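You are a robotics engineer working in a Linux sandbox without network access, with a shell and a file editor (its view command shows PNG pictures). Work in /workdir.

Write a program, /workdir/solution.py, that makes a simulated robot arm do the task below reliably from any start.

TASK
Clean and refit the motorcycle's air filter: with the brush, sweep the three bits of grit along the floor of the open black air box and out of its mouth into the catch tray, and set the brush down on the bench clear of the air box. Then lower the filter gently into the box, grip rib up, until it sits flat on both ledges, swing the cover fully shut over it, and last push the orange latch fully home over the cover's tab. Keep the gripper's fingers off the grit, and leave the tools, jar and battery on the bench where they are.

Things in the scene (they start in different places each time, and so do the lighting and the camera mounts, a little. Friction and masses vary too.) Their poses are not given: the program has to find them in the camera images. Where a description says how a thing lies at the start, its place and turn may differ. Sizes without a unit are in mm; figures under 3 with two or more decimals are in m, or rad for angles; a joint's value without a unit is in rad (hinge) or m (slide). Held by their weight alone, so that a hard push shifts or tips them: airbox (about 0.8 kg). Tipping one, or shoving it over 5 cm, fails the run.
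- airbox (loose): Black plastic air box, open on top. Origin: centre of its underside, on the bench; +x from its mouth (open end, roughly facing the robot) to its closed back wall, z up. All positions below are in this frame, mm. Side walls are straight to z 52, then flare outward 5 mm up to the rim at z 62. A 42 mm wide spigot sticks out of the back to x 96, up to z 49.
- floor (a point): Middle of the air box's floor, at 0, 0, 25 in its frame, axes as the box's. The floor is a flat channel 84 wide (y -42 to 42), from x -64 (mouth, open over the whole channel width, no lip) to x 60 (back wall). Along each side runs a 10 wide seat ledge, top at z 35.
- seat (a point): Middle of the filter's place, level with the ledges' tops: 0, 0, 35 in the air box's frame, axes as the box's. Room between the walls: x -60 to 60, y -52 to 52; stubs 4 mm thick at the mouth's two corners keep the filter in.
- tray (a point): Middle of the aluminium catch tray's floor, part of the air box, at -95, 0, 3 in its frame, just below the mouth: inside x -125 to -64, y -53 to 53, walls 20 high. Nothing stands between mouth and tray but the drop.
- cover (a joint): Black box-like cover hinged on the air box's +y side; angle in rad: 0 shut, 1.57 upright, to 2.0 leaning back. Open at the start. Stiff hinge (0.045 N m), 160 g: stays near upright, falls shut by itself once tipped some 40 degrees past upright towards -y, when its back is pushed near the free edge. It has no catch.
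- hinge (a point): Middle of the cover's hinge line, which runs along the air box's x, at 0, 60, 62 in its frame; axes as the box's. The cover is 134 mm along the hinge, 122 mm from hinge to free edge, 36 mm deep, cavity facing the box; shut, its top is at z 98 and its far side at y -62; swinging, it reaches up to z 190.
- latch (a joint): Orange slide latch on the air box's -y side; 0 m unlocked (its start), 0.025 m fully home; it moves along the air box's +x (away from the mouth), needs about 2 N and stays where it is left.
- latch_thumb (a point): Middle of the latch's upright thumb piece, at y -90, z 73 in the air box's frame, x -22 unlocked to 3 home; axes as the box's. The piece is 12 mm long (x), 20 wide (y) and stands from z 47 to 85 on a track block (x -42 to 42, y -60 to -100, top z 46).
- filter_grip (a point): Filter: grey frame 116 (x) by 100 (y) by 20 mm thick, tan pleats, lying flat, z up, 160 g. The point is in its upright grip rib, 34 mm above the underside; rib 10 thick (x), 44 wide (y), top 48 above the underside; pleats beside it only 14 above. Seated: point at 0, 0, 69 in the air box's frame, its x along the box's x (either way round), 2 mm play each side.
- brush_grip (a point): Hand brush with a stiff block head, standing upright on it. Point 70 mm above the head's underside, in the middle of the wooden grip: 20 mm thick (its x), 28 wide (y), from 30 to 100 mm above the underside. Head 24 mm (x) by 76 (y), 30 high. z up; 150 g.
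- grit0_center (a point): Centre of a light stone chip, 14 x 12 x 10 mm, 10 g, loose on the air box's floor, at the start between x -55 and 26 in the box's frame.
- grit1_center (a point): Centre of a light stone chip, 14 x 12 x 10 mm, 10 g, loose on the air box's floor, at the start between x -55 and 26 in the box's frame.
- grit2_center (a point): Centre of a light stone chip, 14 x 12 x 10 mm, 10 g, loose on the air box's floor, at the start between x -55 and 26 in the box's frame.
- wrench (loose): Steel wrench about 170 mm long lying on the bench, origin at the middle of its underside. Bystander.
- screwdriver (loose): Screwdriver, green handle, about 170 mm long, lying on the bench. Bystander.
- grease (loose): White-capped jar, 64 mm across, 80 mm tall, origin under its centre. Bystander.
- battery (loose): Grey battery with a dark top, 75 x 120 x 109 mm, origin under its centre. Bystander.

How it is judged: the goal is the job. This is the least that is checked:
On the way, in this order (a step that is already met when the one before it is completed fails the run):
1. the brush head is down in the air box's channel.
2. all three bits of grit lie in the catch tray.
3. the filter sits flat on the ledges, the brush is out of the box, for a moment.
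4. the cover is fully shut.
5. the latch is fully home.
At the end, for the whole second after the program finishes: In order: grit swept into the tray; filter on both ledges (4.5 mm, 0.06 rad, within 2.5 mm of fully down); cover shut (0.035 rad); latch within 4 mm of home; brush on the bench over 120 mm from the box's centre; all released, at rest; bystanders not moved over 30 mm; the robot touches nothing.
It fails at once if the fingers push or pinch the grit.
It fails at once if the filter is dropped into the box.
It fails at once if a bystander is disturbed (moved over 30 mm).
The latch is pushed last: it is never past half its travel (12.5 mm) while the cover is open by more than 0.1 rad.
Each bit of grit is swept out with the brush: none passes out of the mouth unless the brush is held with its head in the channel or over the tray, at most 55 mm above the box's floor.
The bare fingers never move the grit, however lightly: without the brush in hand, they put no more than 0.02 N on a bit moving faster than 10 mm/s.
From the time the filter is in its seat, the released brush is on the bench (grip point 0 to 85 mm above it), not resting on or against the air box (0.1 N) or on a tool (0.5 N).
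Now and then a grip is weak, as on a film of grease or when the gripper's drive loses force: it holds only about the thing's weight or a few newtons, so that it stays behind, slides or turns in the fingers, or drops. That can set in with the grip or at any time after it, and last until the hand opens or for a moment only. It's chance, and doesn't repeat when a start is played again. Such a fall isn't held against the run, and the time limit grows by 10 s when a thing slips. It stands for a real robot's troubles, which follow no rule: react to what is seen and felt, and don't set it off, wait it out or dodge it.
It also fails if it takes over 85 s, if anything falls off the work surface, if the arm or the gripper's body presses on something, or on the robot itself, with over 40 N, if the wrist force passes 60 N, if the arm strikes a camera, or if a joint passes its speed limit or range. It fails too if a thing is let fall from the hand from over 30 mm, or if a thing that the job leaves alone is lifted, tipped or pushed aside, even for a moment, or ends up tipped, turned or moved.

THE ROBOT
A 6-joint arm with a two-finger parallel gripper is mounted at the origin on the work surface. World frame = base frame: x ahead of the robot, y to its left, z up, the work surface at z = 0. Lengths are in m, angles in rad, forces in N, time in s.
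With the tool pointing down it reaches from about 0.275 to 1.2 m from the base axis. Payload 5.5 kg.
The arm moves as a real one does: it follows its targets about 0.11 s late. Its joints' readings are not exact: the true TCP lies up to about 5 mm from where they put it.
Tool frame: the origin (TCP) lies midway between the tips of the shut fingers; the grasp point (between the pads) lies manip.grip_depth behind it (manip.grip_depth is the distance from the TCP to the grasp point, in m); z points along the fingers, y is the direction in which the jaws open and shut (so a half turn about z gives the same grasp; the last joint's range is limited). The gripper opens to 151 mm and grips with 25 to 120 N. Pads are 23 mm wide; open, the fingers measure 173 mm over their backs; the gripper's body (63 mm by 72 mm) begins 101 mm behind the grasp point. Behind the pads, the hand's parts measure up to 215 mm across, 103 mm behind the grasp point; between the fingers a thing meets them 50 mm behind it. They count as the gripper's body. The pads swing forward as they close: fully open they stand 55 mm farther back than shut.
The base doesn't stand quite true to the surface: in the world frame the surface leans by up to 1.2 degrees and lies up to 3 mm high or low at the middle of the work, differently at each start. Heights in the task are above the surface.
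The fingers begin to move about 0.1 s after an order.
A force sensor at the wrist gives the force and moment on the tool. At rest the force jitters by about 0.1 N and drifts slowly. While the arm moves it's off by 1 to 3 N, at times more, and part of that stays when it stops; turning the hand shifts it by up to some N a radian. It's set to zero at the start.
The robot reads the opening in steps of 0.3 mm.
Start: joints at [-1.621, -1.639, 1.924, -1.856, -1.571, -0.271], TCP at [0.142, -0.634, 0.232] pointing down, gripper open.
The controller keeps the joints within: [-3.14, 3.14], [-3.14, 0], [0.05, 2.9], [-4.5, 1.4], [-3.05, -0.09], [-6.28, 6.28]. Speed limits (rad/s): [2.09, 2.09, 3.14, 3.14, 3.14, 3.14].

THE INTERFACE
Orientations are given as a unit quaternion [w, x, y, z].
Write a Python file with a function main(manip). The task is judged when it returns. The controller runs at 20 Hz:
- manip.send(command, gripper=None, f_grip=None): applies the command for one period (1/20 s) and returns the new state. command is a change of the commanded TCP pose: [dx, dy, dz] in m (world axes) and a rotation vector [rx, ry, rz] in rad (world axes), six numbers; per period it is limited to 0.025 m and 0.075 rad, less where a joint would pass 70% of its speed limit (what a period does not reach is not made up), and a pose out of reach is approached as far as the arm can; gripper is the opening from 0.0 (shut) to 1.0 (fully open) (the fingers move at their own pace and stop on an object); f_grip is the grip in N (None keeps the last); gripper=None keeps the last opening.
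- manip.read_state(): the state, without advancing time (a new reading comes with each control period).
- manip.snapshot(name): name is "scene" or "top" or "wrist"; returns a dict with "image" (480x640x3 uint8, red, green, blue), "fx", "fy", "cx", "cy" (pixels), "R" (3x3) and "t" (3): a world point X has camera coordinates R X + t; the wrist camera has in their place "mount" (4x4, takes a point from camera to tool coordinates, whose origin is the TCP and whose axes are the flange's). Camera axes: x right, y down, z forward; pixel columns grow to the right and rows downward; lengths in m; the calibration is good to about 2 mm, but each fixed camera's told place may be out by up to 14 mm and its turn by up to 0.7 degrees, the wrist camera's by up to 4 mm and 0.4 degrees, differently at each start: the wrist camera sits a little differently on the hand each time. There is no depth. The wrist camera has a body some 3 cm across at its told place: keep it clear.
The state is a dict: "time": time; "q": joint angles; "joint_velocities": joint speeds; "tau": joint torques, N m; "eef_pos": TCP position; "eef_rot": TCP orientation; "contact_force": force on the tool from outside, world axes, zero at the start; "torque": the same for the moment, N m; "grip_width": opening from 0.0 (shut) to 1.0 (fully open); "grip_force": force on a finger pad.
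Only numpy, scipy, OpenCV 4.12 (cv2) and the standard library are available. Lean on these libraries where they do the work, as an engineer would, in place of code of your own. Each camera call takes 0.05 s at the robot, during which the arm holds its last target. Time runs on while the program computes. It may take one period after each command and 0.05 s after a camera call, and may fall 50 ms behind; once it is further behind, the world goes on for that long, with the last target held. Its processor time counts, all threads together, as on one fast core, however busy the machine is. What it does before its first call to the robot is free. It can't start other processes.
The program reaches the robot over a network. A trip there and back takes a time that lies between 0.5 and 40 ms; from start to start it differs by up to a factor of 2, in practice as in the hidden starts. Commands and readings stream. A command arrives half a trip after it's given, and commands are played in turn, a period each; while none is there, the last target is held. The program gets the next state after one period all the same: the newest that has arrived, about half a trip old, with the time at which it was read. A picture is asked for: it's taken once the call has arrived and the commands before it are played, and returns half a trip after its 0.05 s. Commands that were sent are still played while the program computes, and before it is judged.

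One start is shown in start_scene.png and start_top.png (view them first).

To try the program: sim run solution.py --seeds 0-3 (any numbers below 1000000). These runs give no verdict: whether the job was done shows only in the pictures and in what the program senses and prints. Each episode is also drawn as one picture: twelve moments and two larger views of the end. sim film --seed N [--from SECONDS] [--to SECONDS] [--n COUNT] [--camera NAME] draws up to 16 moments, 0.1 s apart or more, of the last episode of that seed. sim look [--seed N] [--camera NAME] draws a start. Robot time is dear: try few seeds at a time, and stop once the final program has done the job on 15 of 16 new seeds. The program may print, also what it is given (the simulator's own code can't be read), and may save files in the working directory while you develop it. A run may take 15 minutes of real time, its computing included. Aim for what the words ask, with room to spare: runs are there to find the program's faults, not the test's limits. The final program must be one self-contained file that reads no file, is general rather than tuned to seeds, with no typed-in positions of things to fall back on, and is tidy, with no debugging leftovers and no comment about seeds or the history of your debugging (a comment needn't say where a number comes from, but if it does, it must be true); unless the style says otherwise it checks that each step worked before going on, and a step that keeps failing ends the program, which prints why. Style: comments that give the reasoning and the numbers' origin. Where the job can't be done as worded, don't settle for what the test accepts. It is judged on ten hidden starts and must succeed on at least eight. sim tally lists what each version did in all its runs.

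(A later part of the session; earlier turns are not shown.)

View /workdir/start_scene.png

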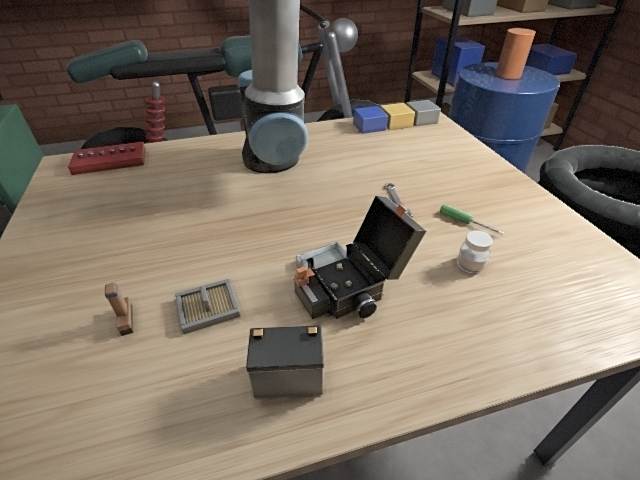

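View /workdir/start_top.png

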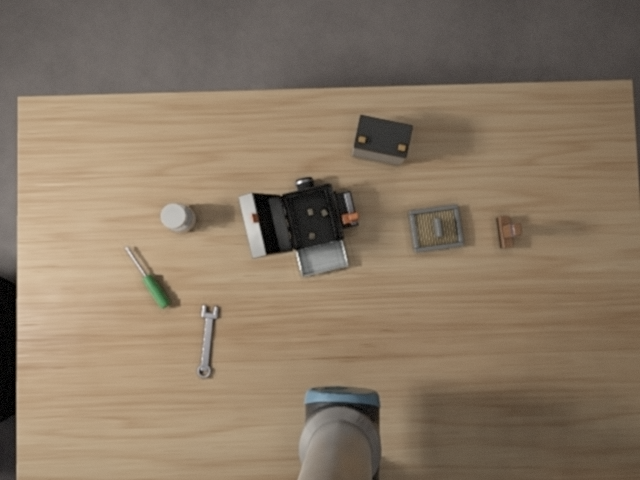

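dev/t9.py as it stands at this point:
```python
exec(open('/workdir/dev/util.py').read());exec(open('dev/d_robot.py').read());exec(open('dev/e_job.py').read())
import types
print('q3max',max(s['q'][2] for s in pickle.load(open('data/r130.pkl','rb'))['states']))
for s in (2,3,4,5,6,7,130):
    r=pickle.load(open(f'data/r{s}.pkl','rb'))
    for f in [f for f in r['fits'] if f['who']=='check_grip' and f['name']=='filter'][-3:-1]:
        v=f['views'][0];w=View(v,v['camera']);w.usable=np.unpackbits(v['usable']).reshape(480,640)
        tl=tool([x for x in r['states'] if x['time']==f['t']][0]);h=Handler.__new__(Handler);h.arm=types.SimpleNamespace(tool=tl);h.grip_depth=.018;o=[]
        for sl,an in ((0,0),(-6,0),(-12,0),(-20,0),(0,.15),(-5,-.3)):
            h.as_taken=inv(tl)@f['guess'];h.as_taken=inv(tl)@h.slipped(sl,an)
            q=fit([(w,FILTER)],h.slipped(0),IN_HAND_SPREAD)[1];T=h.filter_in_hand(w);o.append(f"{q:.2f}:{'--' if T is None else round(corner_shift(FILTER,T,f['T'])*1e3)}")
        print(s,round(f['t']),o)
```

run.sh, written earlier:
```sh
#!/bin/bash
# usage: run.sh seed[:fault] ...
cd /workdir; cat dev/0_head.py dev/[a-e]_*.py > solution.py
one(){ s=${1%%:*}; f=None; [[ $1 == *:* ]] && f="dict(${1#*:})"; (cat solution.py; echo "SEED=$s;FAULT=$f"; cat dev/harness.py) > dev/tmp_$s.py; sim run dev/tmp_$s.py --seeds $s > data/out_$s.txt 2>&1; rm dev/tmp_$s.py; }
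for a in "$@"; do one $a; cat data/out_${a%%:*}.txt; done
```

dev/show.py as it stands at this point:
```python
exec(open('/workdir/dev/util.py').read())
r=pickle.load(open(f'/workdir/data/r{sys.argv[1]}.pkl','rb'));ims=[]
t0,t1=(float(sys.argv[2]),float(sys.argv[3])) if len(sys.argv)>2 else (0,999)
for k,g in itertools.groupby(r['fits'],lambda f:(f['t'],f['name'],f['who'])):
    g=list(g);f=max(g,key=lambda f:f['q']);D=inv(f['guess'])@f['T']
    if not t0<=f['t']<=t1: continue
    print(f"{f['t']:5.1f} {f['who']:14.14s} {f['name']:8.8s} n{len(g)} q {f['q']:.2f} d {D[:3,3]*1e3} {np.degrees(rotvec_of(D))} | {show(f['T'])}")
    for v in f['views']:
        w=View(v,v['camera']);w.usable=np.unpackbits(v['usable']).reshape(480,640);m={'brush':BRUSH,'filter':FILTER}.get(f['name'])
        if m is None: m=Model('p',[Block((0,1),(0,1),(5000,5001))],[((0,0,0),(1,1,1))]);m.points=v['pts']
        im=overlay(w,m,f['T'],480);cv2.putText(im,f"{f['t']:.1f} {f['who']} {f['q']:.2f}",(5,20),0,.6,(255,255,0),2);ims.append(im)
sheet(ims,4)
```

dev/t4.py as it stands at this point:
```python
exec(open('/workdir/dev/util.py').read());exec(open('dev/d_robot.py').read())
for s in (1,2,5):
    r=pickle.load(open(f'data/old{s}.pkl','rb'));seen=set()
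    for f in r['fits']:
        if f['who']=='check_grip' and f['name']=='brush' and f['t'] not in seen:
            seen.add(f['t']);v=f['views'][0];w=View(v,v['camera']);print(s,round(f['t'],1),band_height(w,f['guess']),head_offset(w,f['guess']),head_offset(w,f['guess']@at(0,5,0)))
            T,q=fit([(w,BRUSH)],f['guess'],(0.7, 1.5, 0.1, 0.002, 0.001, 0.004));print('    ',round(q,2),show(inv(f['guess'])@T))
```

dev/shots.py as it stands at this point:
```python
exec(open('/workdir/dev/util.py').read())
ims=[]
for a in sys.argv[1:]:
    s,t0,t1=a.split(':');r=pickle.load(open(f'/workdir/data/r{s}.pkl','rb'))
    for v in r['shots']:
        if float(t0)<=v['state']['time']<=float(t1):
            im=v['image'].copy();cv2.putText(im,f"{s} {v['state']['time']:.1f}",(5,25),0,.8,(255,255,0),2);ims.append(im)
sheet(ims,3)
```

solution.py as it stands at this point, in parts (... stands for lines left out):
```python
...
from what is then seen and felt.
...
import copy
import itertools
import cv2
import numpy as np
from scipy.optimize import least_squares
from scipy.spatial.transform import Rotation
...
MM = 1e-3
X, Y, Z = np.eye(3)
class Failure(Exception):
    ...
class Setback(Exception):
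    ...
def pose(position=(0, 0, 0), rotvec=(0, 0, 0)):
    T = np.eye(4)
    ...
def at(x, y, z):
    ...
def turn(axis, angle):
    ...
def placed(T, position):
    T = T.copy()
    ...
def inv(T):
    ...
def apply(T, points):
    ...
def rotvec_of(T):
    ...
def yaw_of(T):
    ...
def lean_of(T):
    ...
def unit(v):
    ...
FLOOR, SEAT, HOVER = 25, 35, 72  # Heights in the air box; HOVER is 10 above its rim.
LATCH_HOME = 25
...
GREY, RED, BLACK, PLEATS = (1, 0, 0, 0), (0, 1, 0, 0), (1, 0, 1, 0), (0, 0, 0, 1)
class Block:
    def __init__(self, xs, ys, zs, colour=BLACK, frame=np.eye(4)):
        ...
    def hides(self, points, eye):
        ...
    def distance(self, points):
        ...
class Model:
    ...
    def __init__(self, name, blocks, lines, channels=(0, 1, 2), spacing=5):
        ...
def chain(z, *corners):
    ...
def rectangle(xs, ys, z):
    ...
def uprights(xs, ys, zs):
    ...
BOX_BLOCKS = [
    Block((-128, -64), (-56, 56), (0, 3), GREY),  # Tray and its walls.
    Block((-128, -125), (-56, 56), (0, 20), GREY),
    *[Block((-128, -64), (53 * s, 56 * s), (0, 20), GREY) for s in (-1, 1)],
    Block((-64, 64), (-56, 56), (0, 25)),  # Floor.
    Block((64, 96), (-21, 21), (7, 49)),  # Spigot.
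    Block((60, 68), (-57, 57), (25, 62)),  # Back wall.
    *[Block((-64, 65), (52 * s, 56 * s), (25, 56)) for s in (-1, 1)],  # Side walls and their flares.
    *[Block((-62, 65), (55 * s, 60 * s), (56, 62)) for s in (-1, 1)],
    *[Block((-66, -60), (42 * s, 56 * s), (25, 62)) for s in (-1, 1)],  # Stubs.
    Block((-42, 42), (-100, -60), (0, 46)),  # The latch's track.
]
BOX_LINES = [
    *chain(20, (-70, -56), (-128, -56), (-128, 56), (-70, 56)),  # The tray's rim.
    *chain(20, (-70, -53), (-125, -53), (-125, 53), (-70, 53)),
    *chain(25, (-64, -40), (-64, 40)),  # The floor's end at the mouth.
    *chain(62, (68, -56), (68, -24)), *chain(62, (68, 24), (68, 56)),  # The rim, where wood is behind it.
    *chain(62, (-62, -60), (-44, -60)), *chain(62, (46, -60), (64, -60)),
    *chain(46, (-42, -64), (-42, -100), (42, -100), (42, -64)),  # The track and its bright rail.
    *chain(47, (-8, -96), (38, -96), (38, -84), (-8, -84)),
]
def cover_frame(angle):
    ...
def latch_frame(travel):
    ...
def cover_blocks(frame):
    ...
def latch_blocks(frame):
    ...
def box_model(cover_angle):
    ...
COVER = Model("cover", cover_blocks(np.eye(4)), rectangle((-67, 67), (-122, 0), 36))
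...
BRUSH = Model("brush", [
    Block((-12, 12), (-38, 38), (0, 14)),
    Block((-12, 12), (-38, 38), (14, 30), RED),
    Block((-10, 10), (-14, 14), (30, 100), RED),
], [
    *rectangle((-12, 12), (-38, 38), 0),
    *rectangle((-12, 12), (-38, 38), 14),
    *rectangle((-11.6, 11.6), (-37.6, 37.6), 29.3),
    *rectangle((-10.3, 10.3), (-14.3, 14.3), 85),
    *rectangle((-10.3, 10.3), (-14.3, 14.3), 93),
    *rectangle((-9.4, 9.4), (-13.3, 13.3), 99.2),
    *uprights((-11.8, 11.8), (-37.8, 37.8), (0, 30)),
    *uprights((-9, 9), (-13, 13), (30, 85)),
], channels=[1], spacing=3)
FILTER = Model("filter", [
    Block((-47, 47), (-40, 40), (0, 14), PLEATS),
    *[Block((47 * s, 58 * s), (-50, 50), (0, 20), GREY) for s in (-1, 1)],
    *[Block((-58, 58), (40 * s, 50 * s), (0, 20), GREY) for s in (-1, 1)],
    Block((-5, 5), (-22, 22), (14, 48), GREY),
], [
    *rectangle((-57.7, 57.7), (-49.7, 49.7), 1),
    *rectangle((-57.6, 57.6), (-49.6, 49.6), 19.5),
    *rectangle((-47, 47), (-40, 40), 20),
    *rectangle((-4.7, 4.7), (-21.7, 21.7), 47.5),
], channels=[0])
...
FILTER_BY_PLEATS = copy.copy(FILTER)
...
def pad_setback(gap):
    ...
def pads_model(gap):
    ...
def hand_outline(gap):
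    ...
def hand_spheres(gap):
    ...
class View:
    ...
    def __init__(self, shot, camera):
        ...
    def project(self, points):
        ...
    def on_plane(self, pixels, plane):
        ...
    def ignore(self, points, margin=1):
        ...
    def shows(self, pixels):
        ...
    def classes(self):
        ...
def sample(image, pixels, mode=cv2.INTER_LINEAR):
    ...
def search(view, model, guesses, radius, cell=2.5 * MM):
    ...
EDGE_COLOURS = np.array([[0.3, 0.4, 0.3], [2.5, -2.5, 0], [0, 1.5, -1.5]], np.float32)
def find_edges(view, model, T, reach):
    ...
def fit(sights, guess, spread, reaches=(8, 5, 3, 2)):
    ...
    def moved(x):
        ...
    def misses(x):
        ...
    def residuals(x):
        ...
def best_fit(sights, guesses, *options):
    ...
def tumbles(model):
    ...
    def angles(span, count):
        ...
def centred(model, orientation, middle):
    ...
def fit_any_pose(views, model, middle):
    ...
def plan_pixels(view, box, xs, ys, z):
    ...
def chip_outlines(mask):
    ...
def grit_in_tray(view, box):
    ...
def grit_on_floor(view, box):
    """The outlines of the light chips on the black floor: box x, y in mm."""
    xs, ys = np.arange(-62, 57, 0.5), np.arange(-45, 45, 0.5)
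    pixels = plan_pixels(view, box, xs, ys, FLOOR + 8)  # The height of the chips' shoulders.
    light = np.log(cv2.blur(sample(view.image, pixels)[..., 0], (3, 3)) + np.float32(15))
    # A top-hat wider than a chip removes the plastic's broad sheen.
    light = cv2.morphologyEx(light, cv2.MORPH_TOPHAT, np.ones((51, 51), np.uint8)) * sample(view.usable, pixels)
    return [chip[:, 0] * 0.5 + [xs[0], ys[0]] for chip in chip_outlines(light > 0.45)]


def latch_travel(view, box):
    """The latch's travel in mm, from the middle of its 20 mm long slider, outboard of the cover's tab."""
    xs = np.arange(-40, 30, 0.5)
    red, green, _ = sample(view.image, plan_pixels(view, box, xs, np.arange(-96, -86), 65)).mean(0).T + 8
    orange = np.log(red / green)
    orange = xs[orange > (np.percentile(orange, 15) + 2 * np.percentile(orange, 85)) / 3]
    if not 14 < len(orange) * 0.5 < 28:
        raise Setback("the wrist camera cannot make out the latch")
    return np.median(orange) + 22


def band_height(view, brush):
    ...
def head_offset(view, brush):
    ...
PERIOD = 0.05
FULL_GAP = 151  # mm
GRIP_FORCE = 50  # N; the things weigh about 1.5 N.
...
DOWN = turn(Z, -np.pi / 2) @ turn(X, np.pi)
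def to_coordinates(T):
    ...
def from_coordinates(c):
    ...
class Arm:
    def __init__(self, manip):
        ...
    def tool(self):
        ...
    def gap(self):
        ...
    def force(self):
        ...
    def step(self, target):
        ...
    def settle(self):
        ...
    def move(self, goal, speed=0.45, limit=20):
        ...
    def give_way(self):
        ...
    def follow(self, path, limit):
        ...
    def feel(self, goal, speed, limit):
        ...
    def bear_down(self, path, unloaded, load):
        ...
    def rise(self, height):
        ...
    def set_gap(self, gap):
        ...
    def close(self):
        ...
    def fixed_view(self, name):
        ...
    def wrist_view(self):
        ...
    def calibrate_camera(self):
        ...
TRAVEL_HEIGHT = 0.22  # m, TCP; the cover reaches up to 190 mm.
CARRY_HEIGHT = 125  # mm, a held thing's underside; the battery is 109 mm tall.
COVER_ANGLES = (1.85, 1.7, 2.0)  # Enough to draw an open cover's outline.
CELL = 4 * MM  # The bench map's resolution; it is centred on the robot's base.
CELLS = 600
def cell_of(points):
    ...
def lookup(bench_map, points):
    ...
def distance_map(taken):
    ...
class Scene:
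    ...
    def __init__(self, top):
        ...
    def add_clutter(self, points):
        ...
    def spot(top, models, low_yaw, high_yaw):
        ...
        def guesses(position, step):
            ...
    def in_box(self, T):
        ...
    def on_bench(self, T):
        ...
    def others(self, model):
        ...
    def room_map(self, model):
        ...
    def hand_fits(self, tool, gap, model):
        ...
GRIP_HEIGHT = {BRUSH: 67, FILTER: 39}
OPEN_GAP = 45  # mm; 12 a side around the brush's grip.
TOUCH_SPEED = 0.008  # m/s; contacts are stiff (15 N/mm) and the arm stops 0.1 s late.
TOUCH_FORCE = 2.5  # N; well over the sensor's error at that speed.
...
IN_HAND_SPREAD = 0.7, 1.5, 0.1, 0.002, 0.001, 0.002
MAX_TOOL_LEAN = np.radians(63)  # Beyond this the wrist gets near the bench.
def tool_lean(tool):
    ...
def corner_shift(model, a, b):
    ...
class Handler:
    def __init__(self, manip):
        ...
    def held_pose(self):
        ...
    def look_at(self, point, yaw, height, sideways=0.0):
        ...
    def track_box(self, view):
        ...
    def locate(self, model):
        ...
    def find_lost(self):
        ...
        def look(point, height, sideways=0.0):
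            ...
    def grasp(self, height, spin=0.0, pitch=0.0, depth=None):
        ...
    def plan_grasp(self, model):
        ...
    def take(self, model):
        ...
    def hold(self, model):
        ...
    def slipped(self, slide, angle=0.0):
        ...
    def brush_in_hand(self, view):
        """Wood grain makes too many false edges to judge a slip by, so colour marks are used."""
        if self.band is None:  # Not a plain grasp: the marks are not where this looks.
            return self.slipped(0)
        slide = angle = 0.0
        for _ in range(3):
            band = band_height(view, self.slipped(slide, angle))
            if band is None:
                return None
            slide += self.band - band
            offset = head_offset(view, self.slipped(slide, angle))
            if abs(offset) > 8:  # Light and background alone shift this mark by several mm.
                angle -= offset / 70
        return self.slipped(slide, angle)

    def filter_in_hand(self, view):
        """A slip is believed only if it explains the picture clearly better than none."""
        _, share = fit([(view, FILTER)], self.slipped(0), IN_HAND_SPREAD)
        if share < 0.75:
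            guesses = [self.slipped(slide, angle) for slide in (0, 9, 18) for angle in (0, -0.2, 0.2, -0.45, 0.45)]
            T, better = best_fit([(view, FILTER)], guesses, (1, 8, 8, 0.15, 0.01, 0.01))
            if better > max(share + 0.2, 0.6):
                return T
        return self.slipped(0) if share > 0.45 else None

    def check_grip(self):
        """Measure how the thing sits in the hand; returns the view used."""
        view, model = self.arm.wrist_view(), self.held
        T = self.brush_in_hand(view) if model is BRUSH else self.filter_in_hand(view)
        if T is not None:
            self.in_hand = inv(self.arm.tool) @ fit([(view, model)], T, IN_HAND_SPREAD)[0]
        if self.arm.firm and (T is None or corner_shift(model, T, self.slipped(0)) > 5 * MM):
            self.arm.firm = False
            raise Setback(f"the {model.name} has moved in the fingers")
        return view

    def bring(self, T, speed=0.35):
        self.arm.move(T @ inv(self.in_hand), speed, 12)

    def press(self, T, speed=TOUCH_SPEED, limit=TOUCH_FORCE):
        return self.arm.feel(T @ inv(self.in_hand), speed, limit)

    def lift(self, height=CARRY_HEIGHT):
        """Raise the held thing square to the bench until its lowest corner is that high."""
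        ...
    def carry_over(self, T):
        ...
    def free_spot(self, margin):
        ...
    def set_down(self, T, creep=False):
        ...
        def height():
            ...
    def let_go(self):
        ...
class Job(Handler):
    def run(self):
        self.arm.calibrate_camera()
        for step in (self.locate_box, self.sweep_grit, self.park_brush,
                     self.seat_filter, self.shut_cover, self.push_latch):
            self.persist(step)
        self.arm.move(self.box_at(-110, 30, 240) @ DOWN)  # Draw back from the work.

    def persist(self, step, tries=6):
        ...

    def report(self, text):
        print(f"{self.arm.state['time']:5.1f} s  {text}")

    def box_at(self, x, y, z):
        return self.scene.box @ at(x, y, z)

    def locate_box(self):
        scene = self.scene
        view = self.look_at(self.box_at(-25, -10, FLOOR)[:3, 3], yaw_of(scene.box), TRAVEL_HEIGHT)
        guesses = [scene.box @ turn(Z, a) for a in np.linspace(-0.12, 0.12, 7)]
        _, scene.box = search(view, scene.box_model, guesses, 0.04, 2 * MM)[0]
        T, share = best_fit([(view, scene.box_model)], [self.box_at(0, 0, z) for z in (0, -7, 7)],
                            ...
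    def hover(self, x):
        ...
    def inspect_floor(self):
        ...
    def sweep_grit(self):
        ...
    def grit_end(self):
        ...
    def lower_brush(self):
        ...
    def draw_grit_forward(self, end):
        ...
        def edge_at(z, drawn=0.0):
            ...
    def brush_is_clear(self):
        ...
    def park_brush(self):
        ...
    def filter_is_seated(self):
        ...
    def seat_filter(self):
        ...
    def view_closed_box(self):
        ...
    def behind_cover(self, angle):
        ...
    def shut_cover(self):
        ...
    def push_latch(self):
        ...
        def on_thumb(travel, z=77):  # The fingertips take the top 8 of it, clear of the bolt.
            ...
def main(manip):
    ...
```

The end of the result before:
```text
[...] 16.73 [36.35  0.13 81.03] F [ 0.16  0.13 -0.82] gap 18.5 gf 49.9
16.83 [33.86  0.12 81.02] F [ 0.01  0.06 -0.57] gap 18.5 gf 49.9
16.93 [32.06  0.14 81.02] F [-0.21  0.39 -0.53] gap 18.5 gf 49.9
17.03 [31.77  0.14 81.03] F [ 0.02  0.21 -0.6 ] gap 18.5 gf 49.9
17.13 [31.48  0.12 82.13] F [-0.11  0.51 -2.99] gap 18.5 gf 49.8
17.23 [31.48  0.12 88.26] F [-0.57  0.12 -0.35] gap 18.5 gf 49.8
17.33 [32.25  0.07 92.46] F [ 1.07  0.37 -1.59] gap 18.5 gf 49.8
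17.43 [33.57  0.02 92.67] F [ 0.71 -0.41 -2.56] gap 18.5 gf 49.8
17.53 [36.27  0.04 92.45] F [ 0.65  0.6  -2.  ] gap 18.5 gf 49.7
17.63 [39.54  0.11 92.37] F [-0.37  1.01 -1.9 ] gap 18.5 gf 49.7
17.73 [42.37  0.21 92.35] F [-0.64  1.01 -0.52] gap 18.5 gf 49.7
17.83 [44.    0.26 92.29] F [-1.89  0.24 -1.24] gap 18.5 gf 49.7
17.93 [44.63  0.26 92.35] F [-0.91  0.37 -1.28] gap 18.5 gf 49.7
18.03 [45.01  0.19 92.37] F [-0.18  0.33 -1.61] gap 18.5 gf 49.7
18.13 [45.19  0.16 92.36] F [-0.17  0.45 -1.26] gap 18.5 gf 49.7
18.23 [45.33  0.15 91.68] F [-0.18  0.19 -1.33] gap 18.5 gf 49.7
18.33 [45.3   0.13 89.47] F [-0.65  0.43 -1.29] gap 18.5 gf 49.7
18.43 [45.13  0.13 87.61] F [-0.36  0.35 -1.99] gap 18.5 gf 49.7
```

```bash
cd /workdir; dev/run.sh 202:stop=37.5 | grep -v "^ *File\|dev stop"; python3 dev/show.py 202 28 40
cat > dev/t11.py <<'E'
exec(open('/workdir/dev/util.py').read());exec(open('dev/d_robot.py').read())
for s in (1,2,3,4,5,6,7,107,130,200,202,203):
    r=pickle.load(open(f'data/r{s}.pkl','rb'));f=max([f for f in r['fits'] if f['who']=='locate_box'],key=lambda f:f['q']);v=f['views'][0];w=View(v,v['camera'])
    xs,ys=np.arange(-62,57,.5),np.arange(-45,45,.5);p=np.log(cv2.blur(sample(w.image,plan_pixels(w,f['T'],xs,ys,33)),(3,3))+np.float32(15))
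    th=cv2.morphologyEx(p[...,0].copy(),cv2.MORPH_TOPHAT,np.ones((51,51),'u1'));wm=p[...,0]-p[...,2];wm-=np.median(wm);o=[]
    for c in chip_outlines(th>.3):
        m=cv2.drawContours(np.zeros(th.shape,'u1'),[c],0,1,-1)>0;o.append(f"({c[:,0,0].mean()/2-62:.0f}: {m.sum()/4:.0f} {th[m].mean():.2f} {wm[m].mean():.2f})")
    print(s,*o)
E
python3 dev/t11.py
```

View /workdir/m.png

```text
seed 202: ran (38.84 s, 0.86 s of it while the program computed)
  peaks (forces smoothed over 0.04 s; joint_speed as a share of its limit): {'wrist_N': 11.5, 'joint_speed': 0.54}
  printed:
      4.5 s  locate box: done
     23.8 s  chips seen: 0 on the floor, 3 in the tray
     23.8 s  sweep grit: done
     28.7 s  park brush: done
    peaks [(19.8, 14), (26.7, 14), (32.7, 12)]
    box moved [0.55 0.21 0.17] 0.1
    end 37.525
seed 202 drawn, picture: /workdir/pics/film_28_202.png
1 run
 28.7 locate         brush    n1 q 0.79 d [-0.25  0.72  1.09] [ 0.01  0.11 -0.35] | [401.75 -61.91   0.43] yaw 6.04 tilt [ 0.13 -0.5 ]
 30.1 locate         filter   n1 q 0.88 d [ 0.01 -1.11 -1.47] [-0.05  0.21  0.35] | [ 546.38 -236.64   -3.73] yaw 55.35 tilt [ 0.11 -0.3 ]
 34.1 filter_in_hand filter   n1 q 0.89 d [ 0.24 -1.17  0.05] [ 0.06  0.   -0.  ] | [ 547.54 -238.23  123.01] yaw 55.35 tilt [ 0.16 -0.33]
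 34.1 check_grip     filter   n1 q 0.89 d [ 0.24 -1.17  0.05] [ 0.06  0.   -0.  ] | [ 547.54 -238.23  123.01] yaw 55.35 tilt [ 0.16 -0.33]
 35.9 filter_in_hand filter   n1 q 0.89 d [ 0.4  -1.5   0.02] [ 0.07  0.01 -0.03] | [599.92 -40.74  71.2 ] yaw 6.28 tilt [ 0.06 -0.52]
 35.9 check_grip     filter   n1 q 0.89 d [ 0.4  -1.5   0.02] [ 0.07  0.01 -0.03] | [599.92 -40.74  71.2 ] yaw 6.28 tilt [ 0.06 -0.52]
 35.9 track_box      air box  n1 q 0.96 d [ 1.05  0.55 -0.04] [0.   0.01 0.03] | [600.98 -39.25  -0.59] yaw 6.33 tilt [ 0.03 -0.5 ]
1 (9: 454 0.71 0.05) (-59: 56 0.43 -0.01) (-43: 159 0.82 0.12) (-15: 167 0.83 0.13)
2 (-39: 142 0.41 -0.00) (-39: 191 1.02 0.15) (30: 188 1.04 0.14) (43: 104 0.41 -0.00) (-17: 180 0.99 0.15) (-18: 101 0.43 -0.00)
3 (10: 173 0.81 0.14) (-13: 182 0.96 0.14) (-45: 1192 0.58 0.03)
4 (25: 184 0.88 0.13) (40: 225 0.38 0.00) (-12: 163 0.80 0.13) (-38: 156 0.79 0.12)
5 (-19: 176 1.07 0.15) (-5: 118 0.42 0.00) (10: 177 0.99 0.15) (-59: 34 0.45 0.00) (-45: 182 1.16 0.15)
6 (14: 64 0.51 0.00) (-59: 34 0.42 -0.00) (16: 186 1.01 0.14) (-34: 184 0.95 0.14) (-14: 170 0.88 0.14)
7 (-57: 156 0.50 -0.00) (-42: 186 0.94 0.16) (-13: 167 0.91 0.15) (9: 180 0.96 0.16)
107 (2: 181 0.94 0.16) (45: 176 1.04 0.15) (-40: 168 0.91 0.15)
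130 (-32: 170 0.88 0.13) (18: 167 0.93 0.14) (-29: 170 0.39 -0.00) (10: 361 0.44 -0.00) (-56: 408 0.44 -0.00) (-13: 179 1.02 0.14)
200 (42: 279 0.43 -0.00) (43: 293 0.76 0.09) (-39: 183 1.00 0.14) (-20: 162 0.95 0.13)
202 (-18: 178 0.99 0.14) (-42: 178 0.98 0.15) (28: 182 0.95 0.14) (-54: 277 0.38 -0.00) (35: 583 0.39 -0.00)
203 (11: 181 0.90 0.13) (-42: 164 0.78 0.12) (-58: 103 0.44 -0.02) (41: 178 0.92 0.14) (39: 76 0.35 0.01)
```

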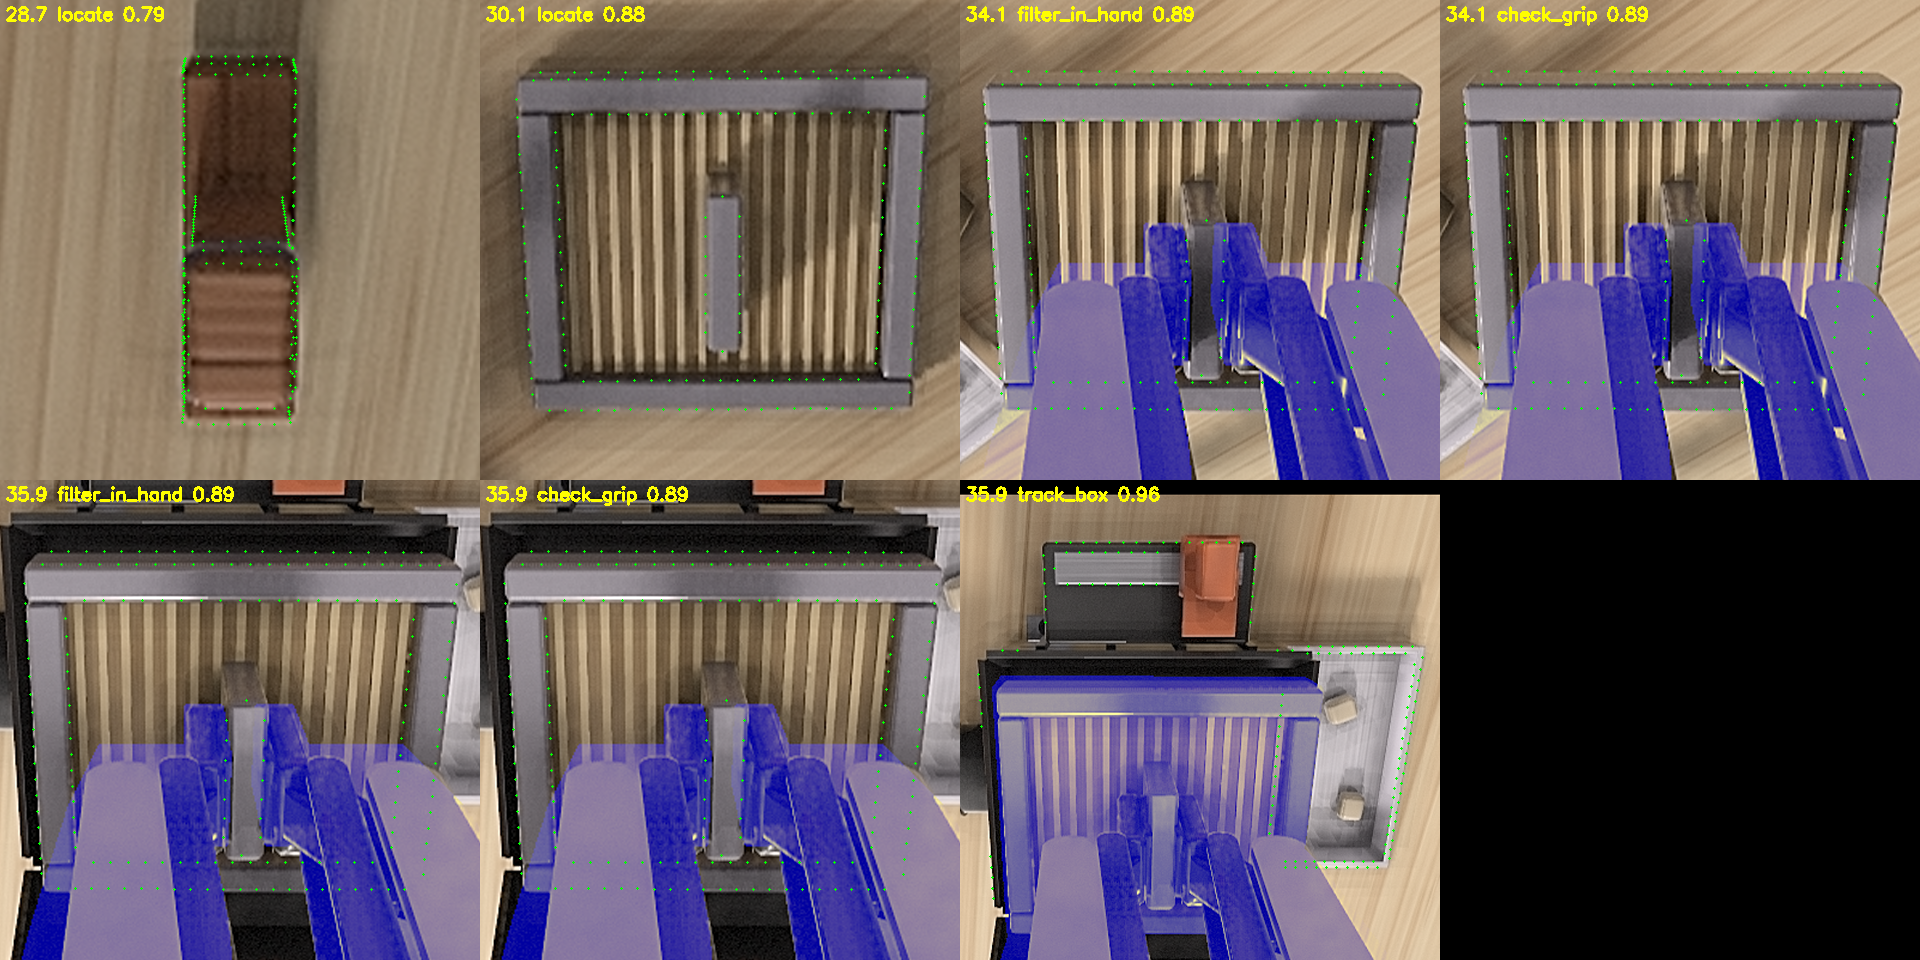

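```bash
cd /workdir; python3 - <<'E'
exec(open('dev/ed.py').read())
sub(R,"    light = np.log(cv2.blur(sample(view.image, pixels)[..., 0]","\n\ndef latch_travel",'''    red, _, blue = cv2.split(np.log(cv2.blur(sample(view.image, pixels), (3, 3)) + np.float32(15)))
    # Chips are warmer (by 0.14 in these logs) and lighter (by 0.9) than the plastic;
    # both count about equally. A top-hat wider than a chip removes broad sheen.
    stony = cv2.morphologyEx(red - blue + 0.15 * red, cv2.MORPH_TOPHAT, np.ones((51, 51), np.uint8))
    chips = chip_outlines(stony * sample(view.usable, pixels) > 0.17)
    return [chip[:, 0] * 0.5 + [xs[0], ys[0]] for chip in chips]
''')
sub(J,"    def filter_in_hand","    def bring",'''    def filter_in_hand(self, view):
        """A slip is believed only if it explains the picture clearly better than none."""
        # Several starts, as the frame's near side shows parallel edges only 3 mm apart.
        guesses = [self.slipped(0) @ at(0, y, 0) for y in (0, -1.5, 1.5, -3)]
        T, share = best_fit([(view, FILTER)], guesses, IN_HAND_SPREAD)
        if share < 0.72:
            guesses = [self.slipped(slide, angle) for slide in (0, 9, 18) for angle in (0, -0.2, 0.2, -0.45, 0.45)]
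            moved, better = best_fit([(view, FILTER)], guesses, (1, 8, 8, 0.15, 0.01, 0.01))
            if better > max(share + 0.2, 0.6):
                return moved
        return T if share > 0.45 else None

    def check_grip(self):
        """Measure how the thing sits in the hand; returns the view used."""
        view, model = self.arm.wrist_view(), self.held
        T = self.brush_in_hand(view) if model is BRUSH else self.filter_in_hand(view)
        if T is not None:
            self.in_hand = inv(self.arm.tool) @ T
        if self.arm.firm and (T is None or corner_shift(model, T, self.slipped(0)) > 5.5 * MM):
            self.arm.firm = False
            raise Setback(f"the {model.name} has moved in the fingers")
        return view

''')
rep(J,"        return self.slipped(slide, angle)\n","        return fit([(view, BRUSH)], self.slipped(slide, angle), IN_HAND_SPREAD)[0]\n")
E
cat > dev/t11.py <<'E'
exec(open('/workdir/dev/util.py').read());exec(open('dev/d_robot.py').read())
for s in (1,2,3,4,5,6,7,107,130,200,202,203):
    r=pickle.load(open(f'data/r{s}.pkl','rb'));f=max([f for f in r['fits'] if f['who']=='locate_box'],key=lambda f:f['q']);v=f['views'][0];w=View(v,v['camera'])
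    o=[(round(g.mean(0)[0],1).item(),float(g[:,0].max())) for g in grit_on_floor(w,f['T'])];c=[]
    for f in r['fits']:
        v=f['views'][0];w=View(v,v['camera'])
        if f['who']=='track_box' and -130<apply(inv(f['T']),w.eye)[0]*1e3<-110: c.append(len(grit_on_floor(w,f['T'])))
    print(s,o,c)
E
python3 dev/t11.py; python3 dev/t9.py; cat dev/0_head.py dev/[a-e]_*.py > solution.py; cat dev/e_job.py | sed -n 1,420p
```

```text
1 [(9.7, 17.0), (-43.0, -37.5), (-14.6, -8.0)] [0]
2 [(-38.7, -31.0), (29.5, 37.0), (-17.2, -11.0)] [0]
3 [(10.5, 17.5), (-44.6, -37.0), (-13.4, -6.5)] [0]
4 [(25.0, 32.5), (-12.2, -5.5), (-38.4, -32.5)] [0]
5 [(-19.5, -13.0), (10.2, 17.5), (-45.2, -37.5)] [0]
6 [(16.1, 22.5), (-33.6, -26.5), (-14.0, -7.0)] [0]
7 [(-42.3, -35.5), (-12.8, -6.5), (8.5, 16.0)] [0]
107 [(1.4, 7.5), (44.5, 51.0), (-40.1, -33.0)] [0]
130 [(-32.2, -25.5), (17.8, 24.0), (-13.5, -7.0)] [0]
200 [(38.0, 45.5), (-39.1, -31.5), (-19.4, -13.5)] [0]
202 [(-18.0, -11.5), (-42.3, -35.5), (27.3, 33.5)] [0]
203 [(11.3, 18.0), (-41.9, -35.0), (40.6, 47.5)] [0]
q3max 2.840533508157367
2 35 ['0.91:0', '0.75:6', '0.43:3', '0.45:2', '0.70:9', '0.52:3']
2 37 ['0.74:0', '0.67:6', '0.66:12', '0.35:2', '0.56:10', '0.48:2']
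3 30 ['0.79:0', '0.46:18', '0.39:6', '0.40:20', '0.51:10', '0.52:20']
3 33 ['0.85:0', '0.75:6', '0.42:12', '0.35:17', '0.55:10', '0.57:2']
4 62 ['0.93:0', '0.81:6', '0.40:1', '0.38:2', '0.72:9', '0.47:1']
4 64 ['0.76:0', '0.83:6', '0.38:5', '0.39:16', '0.67:9', '0.49:5']
5 31 ['0.97:0', '0.80:6', '0.58:1', '0.45:1', '0.68:1', '0.58:1']
5 34 ['0.90:0', '0.75:6', '0.51:2', '0.45:2', '0.58:9', '0.37:2']
6 58 ['0.78:0', '0.70:6', '0.40:2', '0.34:2', '0.57:2', '0.51:2']
6 60 ['0.84:0', '0.85:6', '0.41:3', '0.41:3', '0.70:9', '0.31:3']
7 44 ['0.91:0', '0.90:6', '0.46:1', '0.42:5', '0.71:9', '0.54:5']
7 45 ['0.80:0', '0.70:6', '0.55:3', '0.40:4', '0.54:11', '0.47:2']
130 40 ['0.87:0', '0.88:6', '0.57:3', '0.39:3', '0.68:3', '0.24:3']
130 42 ['0.86:0', '0.76:6', '0.61:3', '0.36:7', '0.65:9', '0.47:3']
# --------------------------------------------------------------------------
# The scene: what is known about where things are.
# --------------------------------------------------------------------------

TRAVEL_HEIGHT = 0.22  # m, TCP; the cover reaches up to 190 mm.
CARRY_HEIGHT = 125  # mm, a held thing's underside; the battery is 109 mm tall.
COVER_ANGLES = (1.85, 1.7, 2.0)  # Enough to draw an open cover's outline.
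CELL = 4 * MM  # The bench map's resolution; it is centred on the robot's base.
CELLS = 600


def cell_of(points):
    return np.clip(np.round(points[..., :2] / CELL).astype(np.int32) + CELLS // 2, 0, CELLS - 1)


def lookup(bench_map, points):
    cells = cell_of(points)
    return bench_map[cells[..., 1], cells[..., 0]]


def distance_map(taken):
    return cv2.distanceTransform(1 - taken, cv2.DIST_L2, 5) * CELL


class Scene:
    """Starts from the top camera's picture, which places things to a centimetre or two."""

    def __init__(self, top):
        wood = cv2.medianBlur((top.classes()[..., ::2].max(2) < 0.8).astype(np.uint8), 3)
        outlines, _ = cv2.findContours(wood, cv2.RETR_EXTERNAL, cv2.CHAIN_APPROX_SIMPLE)
        bench = cv2.convexHull(max(outlines, key=cv2.contourArea))
        top.usable = cv2.fillConvexPoly(np.zeros_like(wood), bench, 1)
        on_bench = top.usable.copy()
        # The box's mouth roughly faces the robot; the other two may have any turn.
        self.box, self.box_model = self.spot(top, [box_model(a) for a in COVER_ANGLES], -0.7, 0.7)
        # The orange tab, wherever the cover's angle puts it, must not pass for the brush.
        tab = [cover_blocks(cover_frame(angle))[1].corners for angle in (1.6, 1.8, 2.05)]
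        top.ignore(apply(self.box, np.vstack(tab)), margin=5)
        self.where = {model: self.spot(top, [model], 0, np.pi)[0] for model in (FILTER, BRUSH)}
        self.grit = None  # Outlines of the chips on the box's floor; None if not known.
        # Whatever else isn't bare wood (bystanders, the bench's edge) is clutter. Its
        # height is unknown, so it is entered for each height up to the battery's.
        bare = wood | cv2.dilate(on_bench - top.usable, np.ones((11, 11), np.uint8))
        self.clutter = np.zeros((CELLS, CELLS), np.uint8)
        pixels = np.float32([[0, 0], [640, 0], [640, 480], [0, 480]])
        for height in (0, 55, 110):
            cells = cell_of(top.on_plane(pixels, at(0, 0, height)))
            to_map = cv2.getPerspectiveTransform(pixels, np.float32(cells))
            self.clutter |= 1 - cv2.warpPerspective(bare, to_map, (CELLS, CELLS), flags=cv2.INTER_NEAREST)
        # 16 mm more all round for the top camera's error.
        self.clutter = cv2.dilate(self.clutter, cv2.getStructuringElement(cv2.MORPH_ELLIPSE, (9, 9)))
        self.clutter_distance = distance_map(self.clutter)

    def add_clutter(self, points):
        cv2.fillConvexPoly(self.clutter, cv2.convexHull(cell_of(points)), 1)
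        self.clutter_distance = distance_map(self.clutter)

    @staticmethod
    def spot(top, models, low_yaw, high_yaw):
        """Find a thing and the model of it that suits best, and strike it from the picture."""
        def guesses(position, step):
            return [pose(position, Z * yaw) for yaw in np.arange(low_yaw, high_yaw, step)]

        _, rough = search(top, models[0], guesses(top.on_plane(top.centre, np.eye(4)), 0.17), 0.6, 5 * MM)[0]
        score, T, model = max(((*search(top, model, guesses(rough[:3, 3], 0.08), 0.04)[0], model)
                               for model in models), key=lambda result: result[0])
        if score < 0.45:
            raise Failure(f"the top camera does not show the {model.name}")
        for block in model.blocks:
            top.ignore(apply(T, block.corners), margin=4 if block.colour == RED else 1)
        return T, model

    def in_box(self, T):
        """A pose's position in the air box's frame, in mm."""
        return (inv(self.box) @ T)[:3, 3] / MM

    def on_bench(self, T):
        """The pose stood upright on the bench, whose plane the air box's underside gives."""
        local = inv(self.box) @ T
        return self.box @ pose([*local[:2, 3], 0], Z * yaw_of(local))

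    def others(self, model):
        things = [(self.box_model, self.box), *self.where.items()]
        return [(other, T) for other, T in things if other is not model]

    def room_map(self, model):
        """For each place on the bench, its distance from everything but this thing."""
        taken = self.clutter.copy()
        for other, T in self.others(model):
            for block in other.blocks:
                cv2.fillConvexPoly(taken, cv2.convexHull(cell_of(apply(T, block.corners))), 1)
        return distance_map(taken)

    def hand_fits(self, tool, gap, model):
        """Whether the hand can be there, touching nothing but the thing it is to hold."""
        centres, radii = hand_spheres(gap)
        centres = apply(tool, centres)
        local = apply(inv(self.box), centres)
        lowest = local[:, 2] - radii
        # The last sphere is the wrist, which must stay well inside the arm's reach.
        if lowest.min() < 0 or not 0.34 < np.linalg.norm(centres[-1, :2]) < 1.1:
            return False
        # Clutter may be as tall as the battery.
        if np.any((lowest < 0.112) & (lookup(self.clutter_distance, centres) < radii)):
            return False
        grit = [Block((-125, -64), (-53, 53), (0, 18))]  # Any that is in the tray.
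        grit += [Block(*np.transpose([chip.min(0) - 3, chip.max(0) + 3]), (25, 40)) for chip in self.grit or []]
        obstacles = [(grit, self.box), *((other.blocks, T) for other, T in self.others(model))]
        return all(np.all(block.distance(apply(inv(T), centres)) > radii)
                   for blocks, T in obstacles for block in blocks)


# --------------------------------------------------------------------------
# Looking, taking hold and setting down.
# --------------------------------------------------------------------------

# Height of the grasp point over the underside, mm. The filter's is 5 above its
# grip point, which keeps the fingertips 7 mm off the pleats.
GRIP_HEIGHT = {BRUSH: 67, FILTER: 39}
OPEN_GAP = 45  # mm; 12 a side around the brush's grip.
TOUCH_SPEED = 0.008  # m/s; contacts are stiff (15 N/mm) and the arm stops 0.1 s late.
TOUCH_FORCE = 2.5  # N; well over the sensor's error at that speed.
# How far a held thing may be from where it was taken: mm along and rad about its axes.
IN_HAND_SPREAD = 0.7, 1.5, 0.1, 0.002, 0.001, 0.002
MAX_TOOL_LEAN = np.radians(63)  # Beyond this the wrist gets near the bench.


def tool_lean(tool):
    return np.pi - lean_of(tool)


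def corner_shift(model, a, b):
    return np.linalg.norm(apply(a, model.corners) - apply(b, model.corners), axis=1).max()


class Handler:
    def __init__(self, manip):
        self.arm = Arm(manip)
        self.scene = Scene(self.arm.fixed_view("top"))
        self.grip_depth = manip.grip_depth
        self.held = None  # Model of the thing last taken and not set down since.
        self.as_taken = None  # Its pose in the tool frame as the fingers closed,
        self.in_hand = None  # and as last measured.
        self.band = None  # Where the brush's blue band was seen as they closed.
        self.stood = None  # Its pose before, if it can be put back there for a new grip.
        self.lost = None  # Model of a thing that has to be searched for.
        self.fallen = set()  # Things that lie as they fell.

    @property
    def held_pose(self):
        return self.arm.target @ self.in_hand

    def look_at(self, point, yaw, height, sideways=0.0):
        """View the point with the hand wide open, in the clear middle of the picture."""
        tool, drop = turn(Z, yaw) @ DOWN, height - point[2]
        # That part of the picture looks along a ray 40 mm in front of the TCP, leaning 0.22.
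        offset = [0.04 - 0.22 * drop, sideways - 0.015, drop]
        self.arm.gap_order = FULL_GAP
        self.arm.move(placed(tool, point - apply(tool, offset)))
        self.arm.set_gap(FULL_GAP)
        return self.arm.wrist_view()

    def track_box(self, view):
        """Update the loose box's place on the bench. Returns whether it was recognised."""
        if self.held:
            for block in self.held.blocks:
                view.ignore(apply(self.held_pose, block.corners))
        T, share = fit([(view, self.scene.box_model)], self.scene.box, (4, 4, 0.3, 0.001, 0.001, 0.04))
        if share < 0.7:
            guesses = [self.scene.box @ turn(Z, a) for a in np.linspace(-0.2, 0.2, 9)]
            _, T = search(view, self.scene.box_model, guesses, 0.04, 2 * MM)[0]
            T, share = fit([(view, self.scene.box_model)], T, (8, 8, 0.3, 0.001, 0.001, 0.1), (12, 8, 5, 3, 2))
        if share >= 0.7:
            self.scene.box = T
        return share >= 0.7

    def locate(self, model):
        """Measure a thing that is believed to stand upright."""
        scene = self.scene
        T = scene.where[model]
        if np.abs(scene.in_box(T)[:2]).max() > 64:  # Not in the box.
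            T = scene.on_bench(T)
        elif model is BRUSH:
            T = scene.on_bench(T) @ at(0, 0, FLOOR)
        if abs(yaw_of(inv(scene.box) @ T)) > np.pi / 2:
            T = T @ turn(Z, np.pi)
        by_cover = scene.in_box(T)[1] > -110
        view = self.look_at(apply(T, model.middle), yaw_of(T), TRAVEL_HEIGHT if by_cover else 0.16)
        guesses = [T @ turn(Z, a) for a in np.linspace(-0.3, 0.3, 15)]
        score, T = search(view, model, guesses, 0.04, 1.5 * MM)[0]
        T, share = fit([(view, model)], T, (10, 10, 1, 0.004, 0.004, 0.1))
        if score < 0.5 or share < 0.55:
            self.lost = model
            raise Setback(f"the {model.name} is not standing where it was expected")
        scene.where[model] = T

    def find_lost(self):
        """If a thing has fallen, find how it lies now."""
        arm, scene = self.arm, self.scene
        if self.held and not arm.holding:
            scene.where[self.held] = self.held_pose
            self.lost, self.held = self.held, None
        if not self.lost:
            return
        model, yaw = self.lost, yaw_of(scene.box)
        sought = FILTER_BY_PLEATS if model is FILTER else model

        def look(point, height, sideways=0.0):
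            view = self.look_at(point, yaw, height, sideways)
            if model is BRUSH:  # The orange latch and tab would pass for its red wood.
                for block in scene.box_model.blocks:
                    if block.colour == RED:
                        view.ignore(apply(scene.box, block.corners), margin=4)
            return view

        arm.rise(TRAVEL_HEIGHT)
        middle = np.r_[apply(scene.where[model], model.middle)[:2], 0.035]
        # From this height the picture spans 20 cm and more around the place of the fall.
        guesses = [centred(model, R, middle) for i, R in enumerate(tumbles(model)) if i % 3 == 0 or R[2, 2] > 0.99]
        _, T = search(look(middle, 0.34), sought, guesses, 0.25, 5 * MM)[0]
        middle = apply(T, model.middle)
        views = [look(middle, TRAVEL_HEIGHT, sideways) for sideways in (-0.06, 0.06)]
        quality, T = fit_any_pose(views, sought, middle)
        if quality < 0.25:
            raise Setback(f"the fallen {model.name} cannot be made out")
        scene.where[model], self.lost = T, None
        self.fallen.add(model)
        if np.linalg.norm(scene.in_box(T)[:2]) < 160:  # It may have knocked the box or the grit.
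            for block in model.blocks:
                views[1].ignore(apply(T, block.corners), margin=4)
            self.track_box(views[1])
            if scene.grit != []:
                scene.grit = grit_on_floor(views[1], scene.box) or None

    def grasp(self, height, spin=0.0, pitch=0.0, depth=None):
        """Tool pose in a thing's frame; the plain one is from above with the jaws along its x."""
        depth = self.grip_depth if depth is None else depth
        return at(0, 0, height) @ turn(Z, spin) @ DOWN @ turn(Y, pitch) @ pose(Z * depth)

    def plan_grasp(self, model):
        """A grasp and opening for a fallen thing, as near the plain one as there is room for.

        A toppled brush is taken at a slant, so that the hand leans one way as it
        picks it up and about as far the other way as it stands it on its head.
        """
        T, height = self.scene.where[model], GRIP_HEIGHT[model]
        if model is BRUSH:
            choices = (height, height + 15), range(4), range(-105, 106, 15), (None, 9 * MM, 3 * MM, -MM)
        else:
            choices = (height,), (0, 2), (0,), (None, 12 * MM)
        options = []
        for z, quarter, pitch, depth in itertools.product(*choices):
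            grasp = self.grasp(z, quarter * np.pi / 2, np.radians(pitch), depth)
            lean = tool_lean(T @ grasp)
            if lean < MAX_TOOL_LEAN:
                # Any grasp but the plain one costs a further setting down and taking.
                plain = z == height and quarter % 2 == 0 and pitch == 0 and depth is None
                cost = (max(lean, np.radians(abs(pitch))) + 0.1 * abs(to_coordinates(T @ grasp)[6])
                        + 0.5 * (not plain) + 0.1 * (z != height) - 5 * (depth or self.grip_depth))
                options.append((cost, grasp, 10 if model is FILTER else (20, 28)[quarter % 2], plain))
        for _, grasp, thickness, plain in sorted(options, key=lambda option: option[0]):
            for gap in (thickness + 22, thickness + 10):
                if all(self.scene.hand_fits(T @ grasp, g, model) for g in (gap, thickness)):
                    return grasp, gap, plain
        raise Failure(f"the hand has no room to take the {model.name} where it fell")

    def take(self, model):
        """Grip a thing and lift it to the carrying height."""
        arm = self.arm
        if model in self.fallen:
            grasp, gap, plain = self.plan_grasp(model)
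        else:
            self.locate(model)
            grasp, gap, plain = self.grasp(GRIP_HEIGHT[model]), OPEN_GAP, True
        tool = self.scene.where[model] @ grasp
        approach = tool @ at(0, 0, -65)  # Fingertips clear of the brush's top.
        self.lost = model  # Until it is in the hand, any mishap may have moved it.
        arm.gap_order = gap
        if model in self.fallen:
            arm.move(placed(approach, [*approach[:2, 3], TRAVEL_HEIGHT]))
        arm.move(approach)
        arm.set_gap(gap)
        if model in self.fallen:
            arm.move(tool @ at(0, 0, -35), 0.15, 10)
            arm.feel(tool, 0.03, 4)
        else:
            arm.move(tool, 0.15, 10)
        arm.close()
        if not 5 < arm.gap < gap - 6:
            arm.set_gap(gap)
            arm.move(approach)
            raise Setback(f"the fingers did not close on the {model.name}")
        # Of the thing's two equal ways round, name the one that has its -y side to the camera.
        in_hand = inv(arm.target) @ self.scene.where[model]
        self.in_hand = self.as_taken = in_hand if in_hand[0, 1] < 0 else in_hand @ turn(Z, np.pi)
        self.stood = self.held_pose if plain and lean_of(self.held_pose) < 0.08 else None
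        self.band = None
        if plain and model is BRUSH:
            self.band = band_height(arm.wrist_view(), arm.tool @ self.in_hand)
        self.held, self.lost, arm.holding, arm.firm = model, None, True, plain
        self.fallen.discard(model)
        self.lift()
        self.check_grip()

    def hold(self, model):
        """Have the thing firmly and squarely in the hand, whatever has happened to it."""
        for _ in range(3):
            if not self.arm.firm:
                if self.arm.holding:
                    above = self.stood is not None and np.linalg.norm((self.held_pose - self.stood)[:2, 3]) < 0.02
                    self.set_down(self.stood if above else self.free_spot(0.02))
                self.find_lost()
                self.take(model)
        if not self.arm.firm:
            raise Setback(f"no square grip on the {model.name} was reached")

    def slipped(self, slide, angle=0.0):
        """The held thing's pose after the slips flat pads allow: along them (mm), and about the jaws' axis."""
        pivot = pose(-Z * self.grip_depth)
        return self.arm.tool @ pivot @ turn(Y, angle) @ at(0, 0, slide) @ inv(pivot) @ self.as_taken

    def brush_in_hand(self, view):
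        """Wood grain makes too many false edges to judge a slip by, so colour marks are used."""
        if self.band is None:  # Not a plain grasp: the marks are not where this looks.
            return self.slipped(0)
        slide = angle = 0.0
        for _ in range(3):
            band = band_height(view, self.slipped(slide, angle))
            if band is None:
                return None
            slide += self.band - band
            offset = head_offset(view, self.slipped(slide, angle))
            if abs(offset) > 8:  # Light and background alone shift this mark by several mm.
                angle -= offset / 70
        return fit([(view, BRUSH)], self.slipped(slide, angle), IN_HAND_SPREAD)[0]

    def filter_in_hand(self, view):
        """A slip is believed only if it explains the picture clearly better than none."""
        # Several starts, as the frame's near side shows parallel edges only 3 mm apart.
        guesses = [self.slipped(0) @ at(0, y, 0) for y in (0, -1.5, 1.5, -3)]
        T, share = best_fit([(view, FILTER)], guesses, IN_HAND_SPREAD)
        if share < 0.72:
            guesses = [self.slipped(slide, angle) for slide in (0, 9, 18) for angle in (0, -0.2, 0.2, -0.45, 0.45)]
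            moved, better = best_fit([(view, FILTER)], guesses, (1, 8, 8, 0.15, 0.01, 0.01))
            if better > max(share + 0.2, 0.6):
                return moved
        return T if share > 0.45 else None

    def check_grip(self):
        """Measure how the thing sits in the hand; returns the view used."""
        view, model = self.arm.wrist_view(), self.held
        T = self.brush_in_hand(view) if model is BRUSH else self.filter_in_hand(view)
        if T is not None:
            self.in_hand = inv(self.arm.tool) @ T
        if self.arm.firm and (T is None or corner_shift(model, T, self.slipped(0)) > 5.5 * MM):
            self.arm.firm = False
            raise Setback(f"the {model.name} has moved in the fingers")
        return view

    def bring(self, T, speed=0.35):
        self.arm.move(T @ inv(self.in_hand), speed, 12)

    def press(self, T, speed=TOUCH_SPEED, limit=TOUCH_FORCE):
        return self.arm.feel(T @ inv(self.in_hand), speed, limit)

    def lift(self, height=CARRY_HEIGHT):
        """Raise the held thing square to the bench until its lowest corner is that high."""
        box = self.scene.box
        rise = height - apply(inv(box) @ self.held_pose, self.held.corners)[:, 2].min() / MM
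        if rise > 2:
            self.bring(pose(box[:3, 2] * rise * MM) @ self.held_pose, 0.25)

    def carry_over(self, T):
        """Bring the held thing above this pose, by way of the carrying height if it is not yet there."""
        here, there = self.scene.in_box(self.held_pose), self.scene.in_box(T)
        if np.linalg.norm((here - there)[:2]) > 6 or np.linalg.norm(rotvec_of(inv(T) @ self.held_pose)) > 0.2:
            self.lift()
            lowest = apply(inv(self.scene.box) @ T, self.held.corners)[:, 2].min()
            self.bring(pose(self.scene.box[:3, 2] * (CARRY_HEIGHT * MM - lowest)) @ T)

    def free_spot(self, margin):
        """The nearest pose for the held thing on bare bench, margin from all else.

        It is upright if the grasp allows; otherwise the thing is laid down with the hand upright.
        """
        scene, model = self.scene, self.held
        room = scene.room_map(model)
        jaws = inv(scene.box) @ self.arm.target
        upright = turn(Z, np.arctan2(jaws[1, 1], jaws[0, 1]) - np.arctan2(*self.in_hand[1, 1::-1]))
        if tool_lean(inv(self.in_hand)) > MAX_TOOL_LEAN:
            upright = turn(Z, to_coordinates(jaws)[6]) @ DOWN @ self.in_hand
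        middle = apply(inv(scene.box) @ self.held_pose, model.middle)
        steps = np.arange(-20, 21) * 0.02
        shifts = np.array(list(itertools.product(steps, steps, [0]))) @ scene.box[:3, :3].T
        options = []
        for twist in np.radians([0, -45, 45, -90, 90, -135, 135, 180]):
            local = centred(model, turn(Z, twist) @ upright, middle)
            T = scene.box @ pose(-Z * apply(local, model.corners)[:, 2].min()) @ local
            clear = lookup(room, apply(T, model.points[::3]) + shifts[:, None]).min(1) > margin
            clear &= np.linalg.norm((T[:3, 3] + shifts)[:, :2], axis=1) > 0.38  # Well off the base.
            clear &= apply(inv(scene.box), T[:3, 3] + shifts)[:, 1] < 0.01  # Not past the cover.
            options += [(np.linalg.norm(shift) + 0.1 * abs(twist), T, shift) for shift in shifts[clear]]
        for _, T, shift in sorted(options, key=lambda option: option[0]):
            if scene.hand_fits(pose(shift) @ T @ inv(self.in_hand), self.arm.gap + 22, model):
                return pose(shift) @ T
        raise Failure(f"there is no room on the bench for the {model.name}")

    def set_down(self, T, creep=False):
        """Lower the held thing onto its support at this pose and let go."""
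        up = self.scene.box[:3, 2] * MM

        def height():
            return (self.scene.in_box(self.held_pose) - self.scene.in_box(T))[2]

        self.carry_over(T)
        # A thing in a doubtful grip may hang lower than it is thought to.
        start = 9 if self.arm.firm else 35
        if height() > start and not creep:
            self.check_grip()
            self.bring(pose(start * up) @ T)
```

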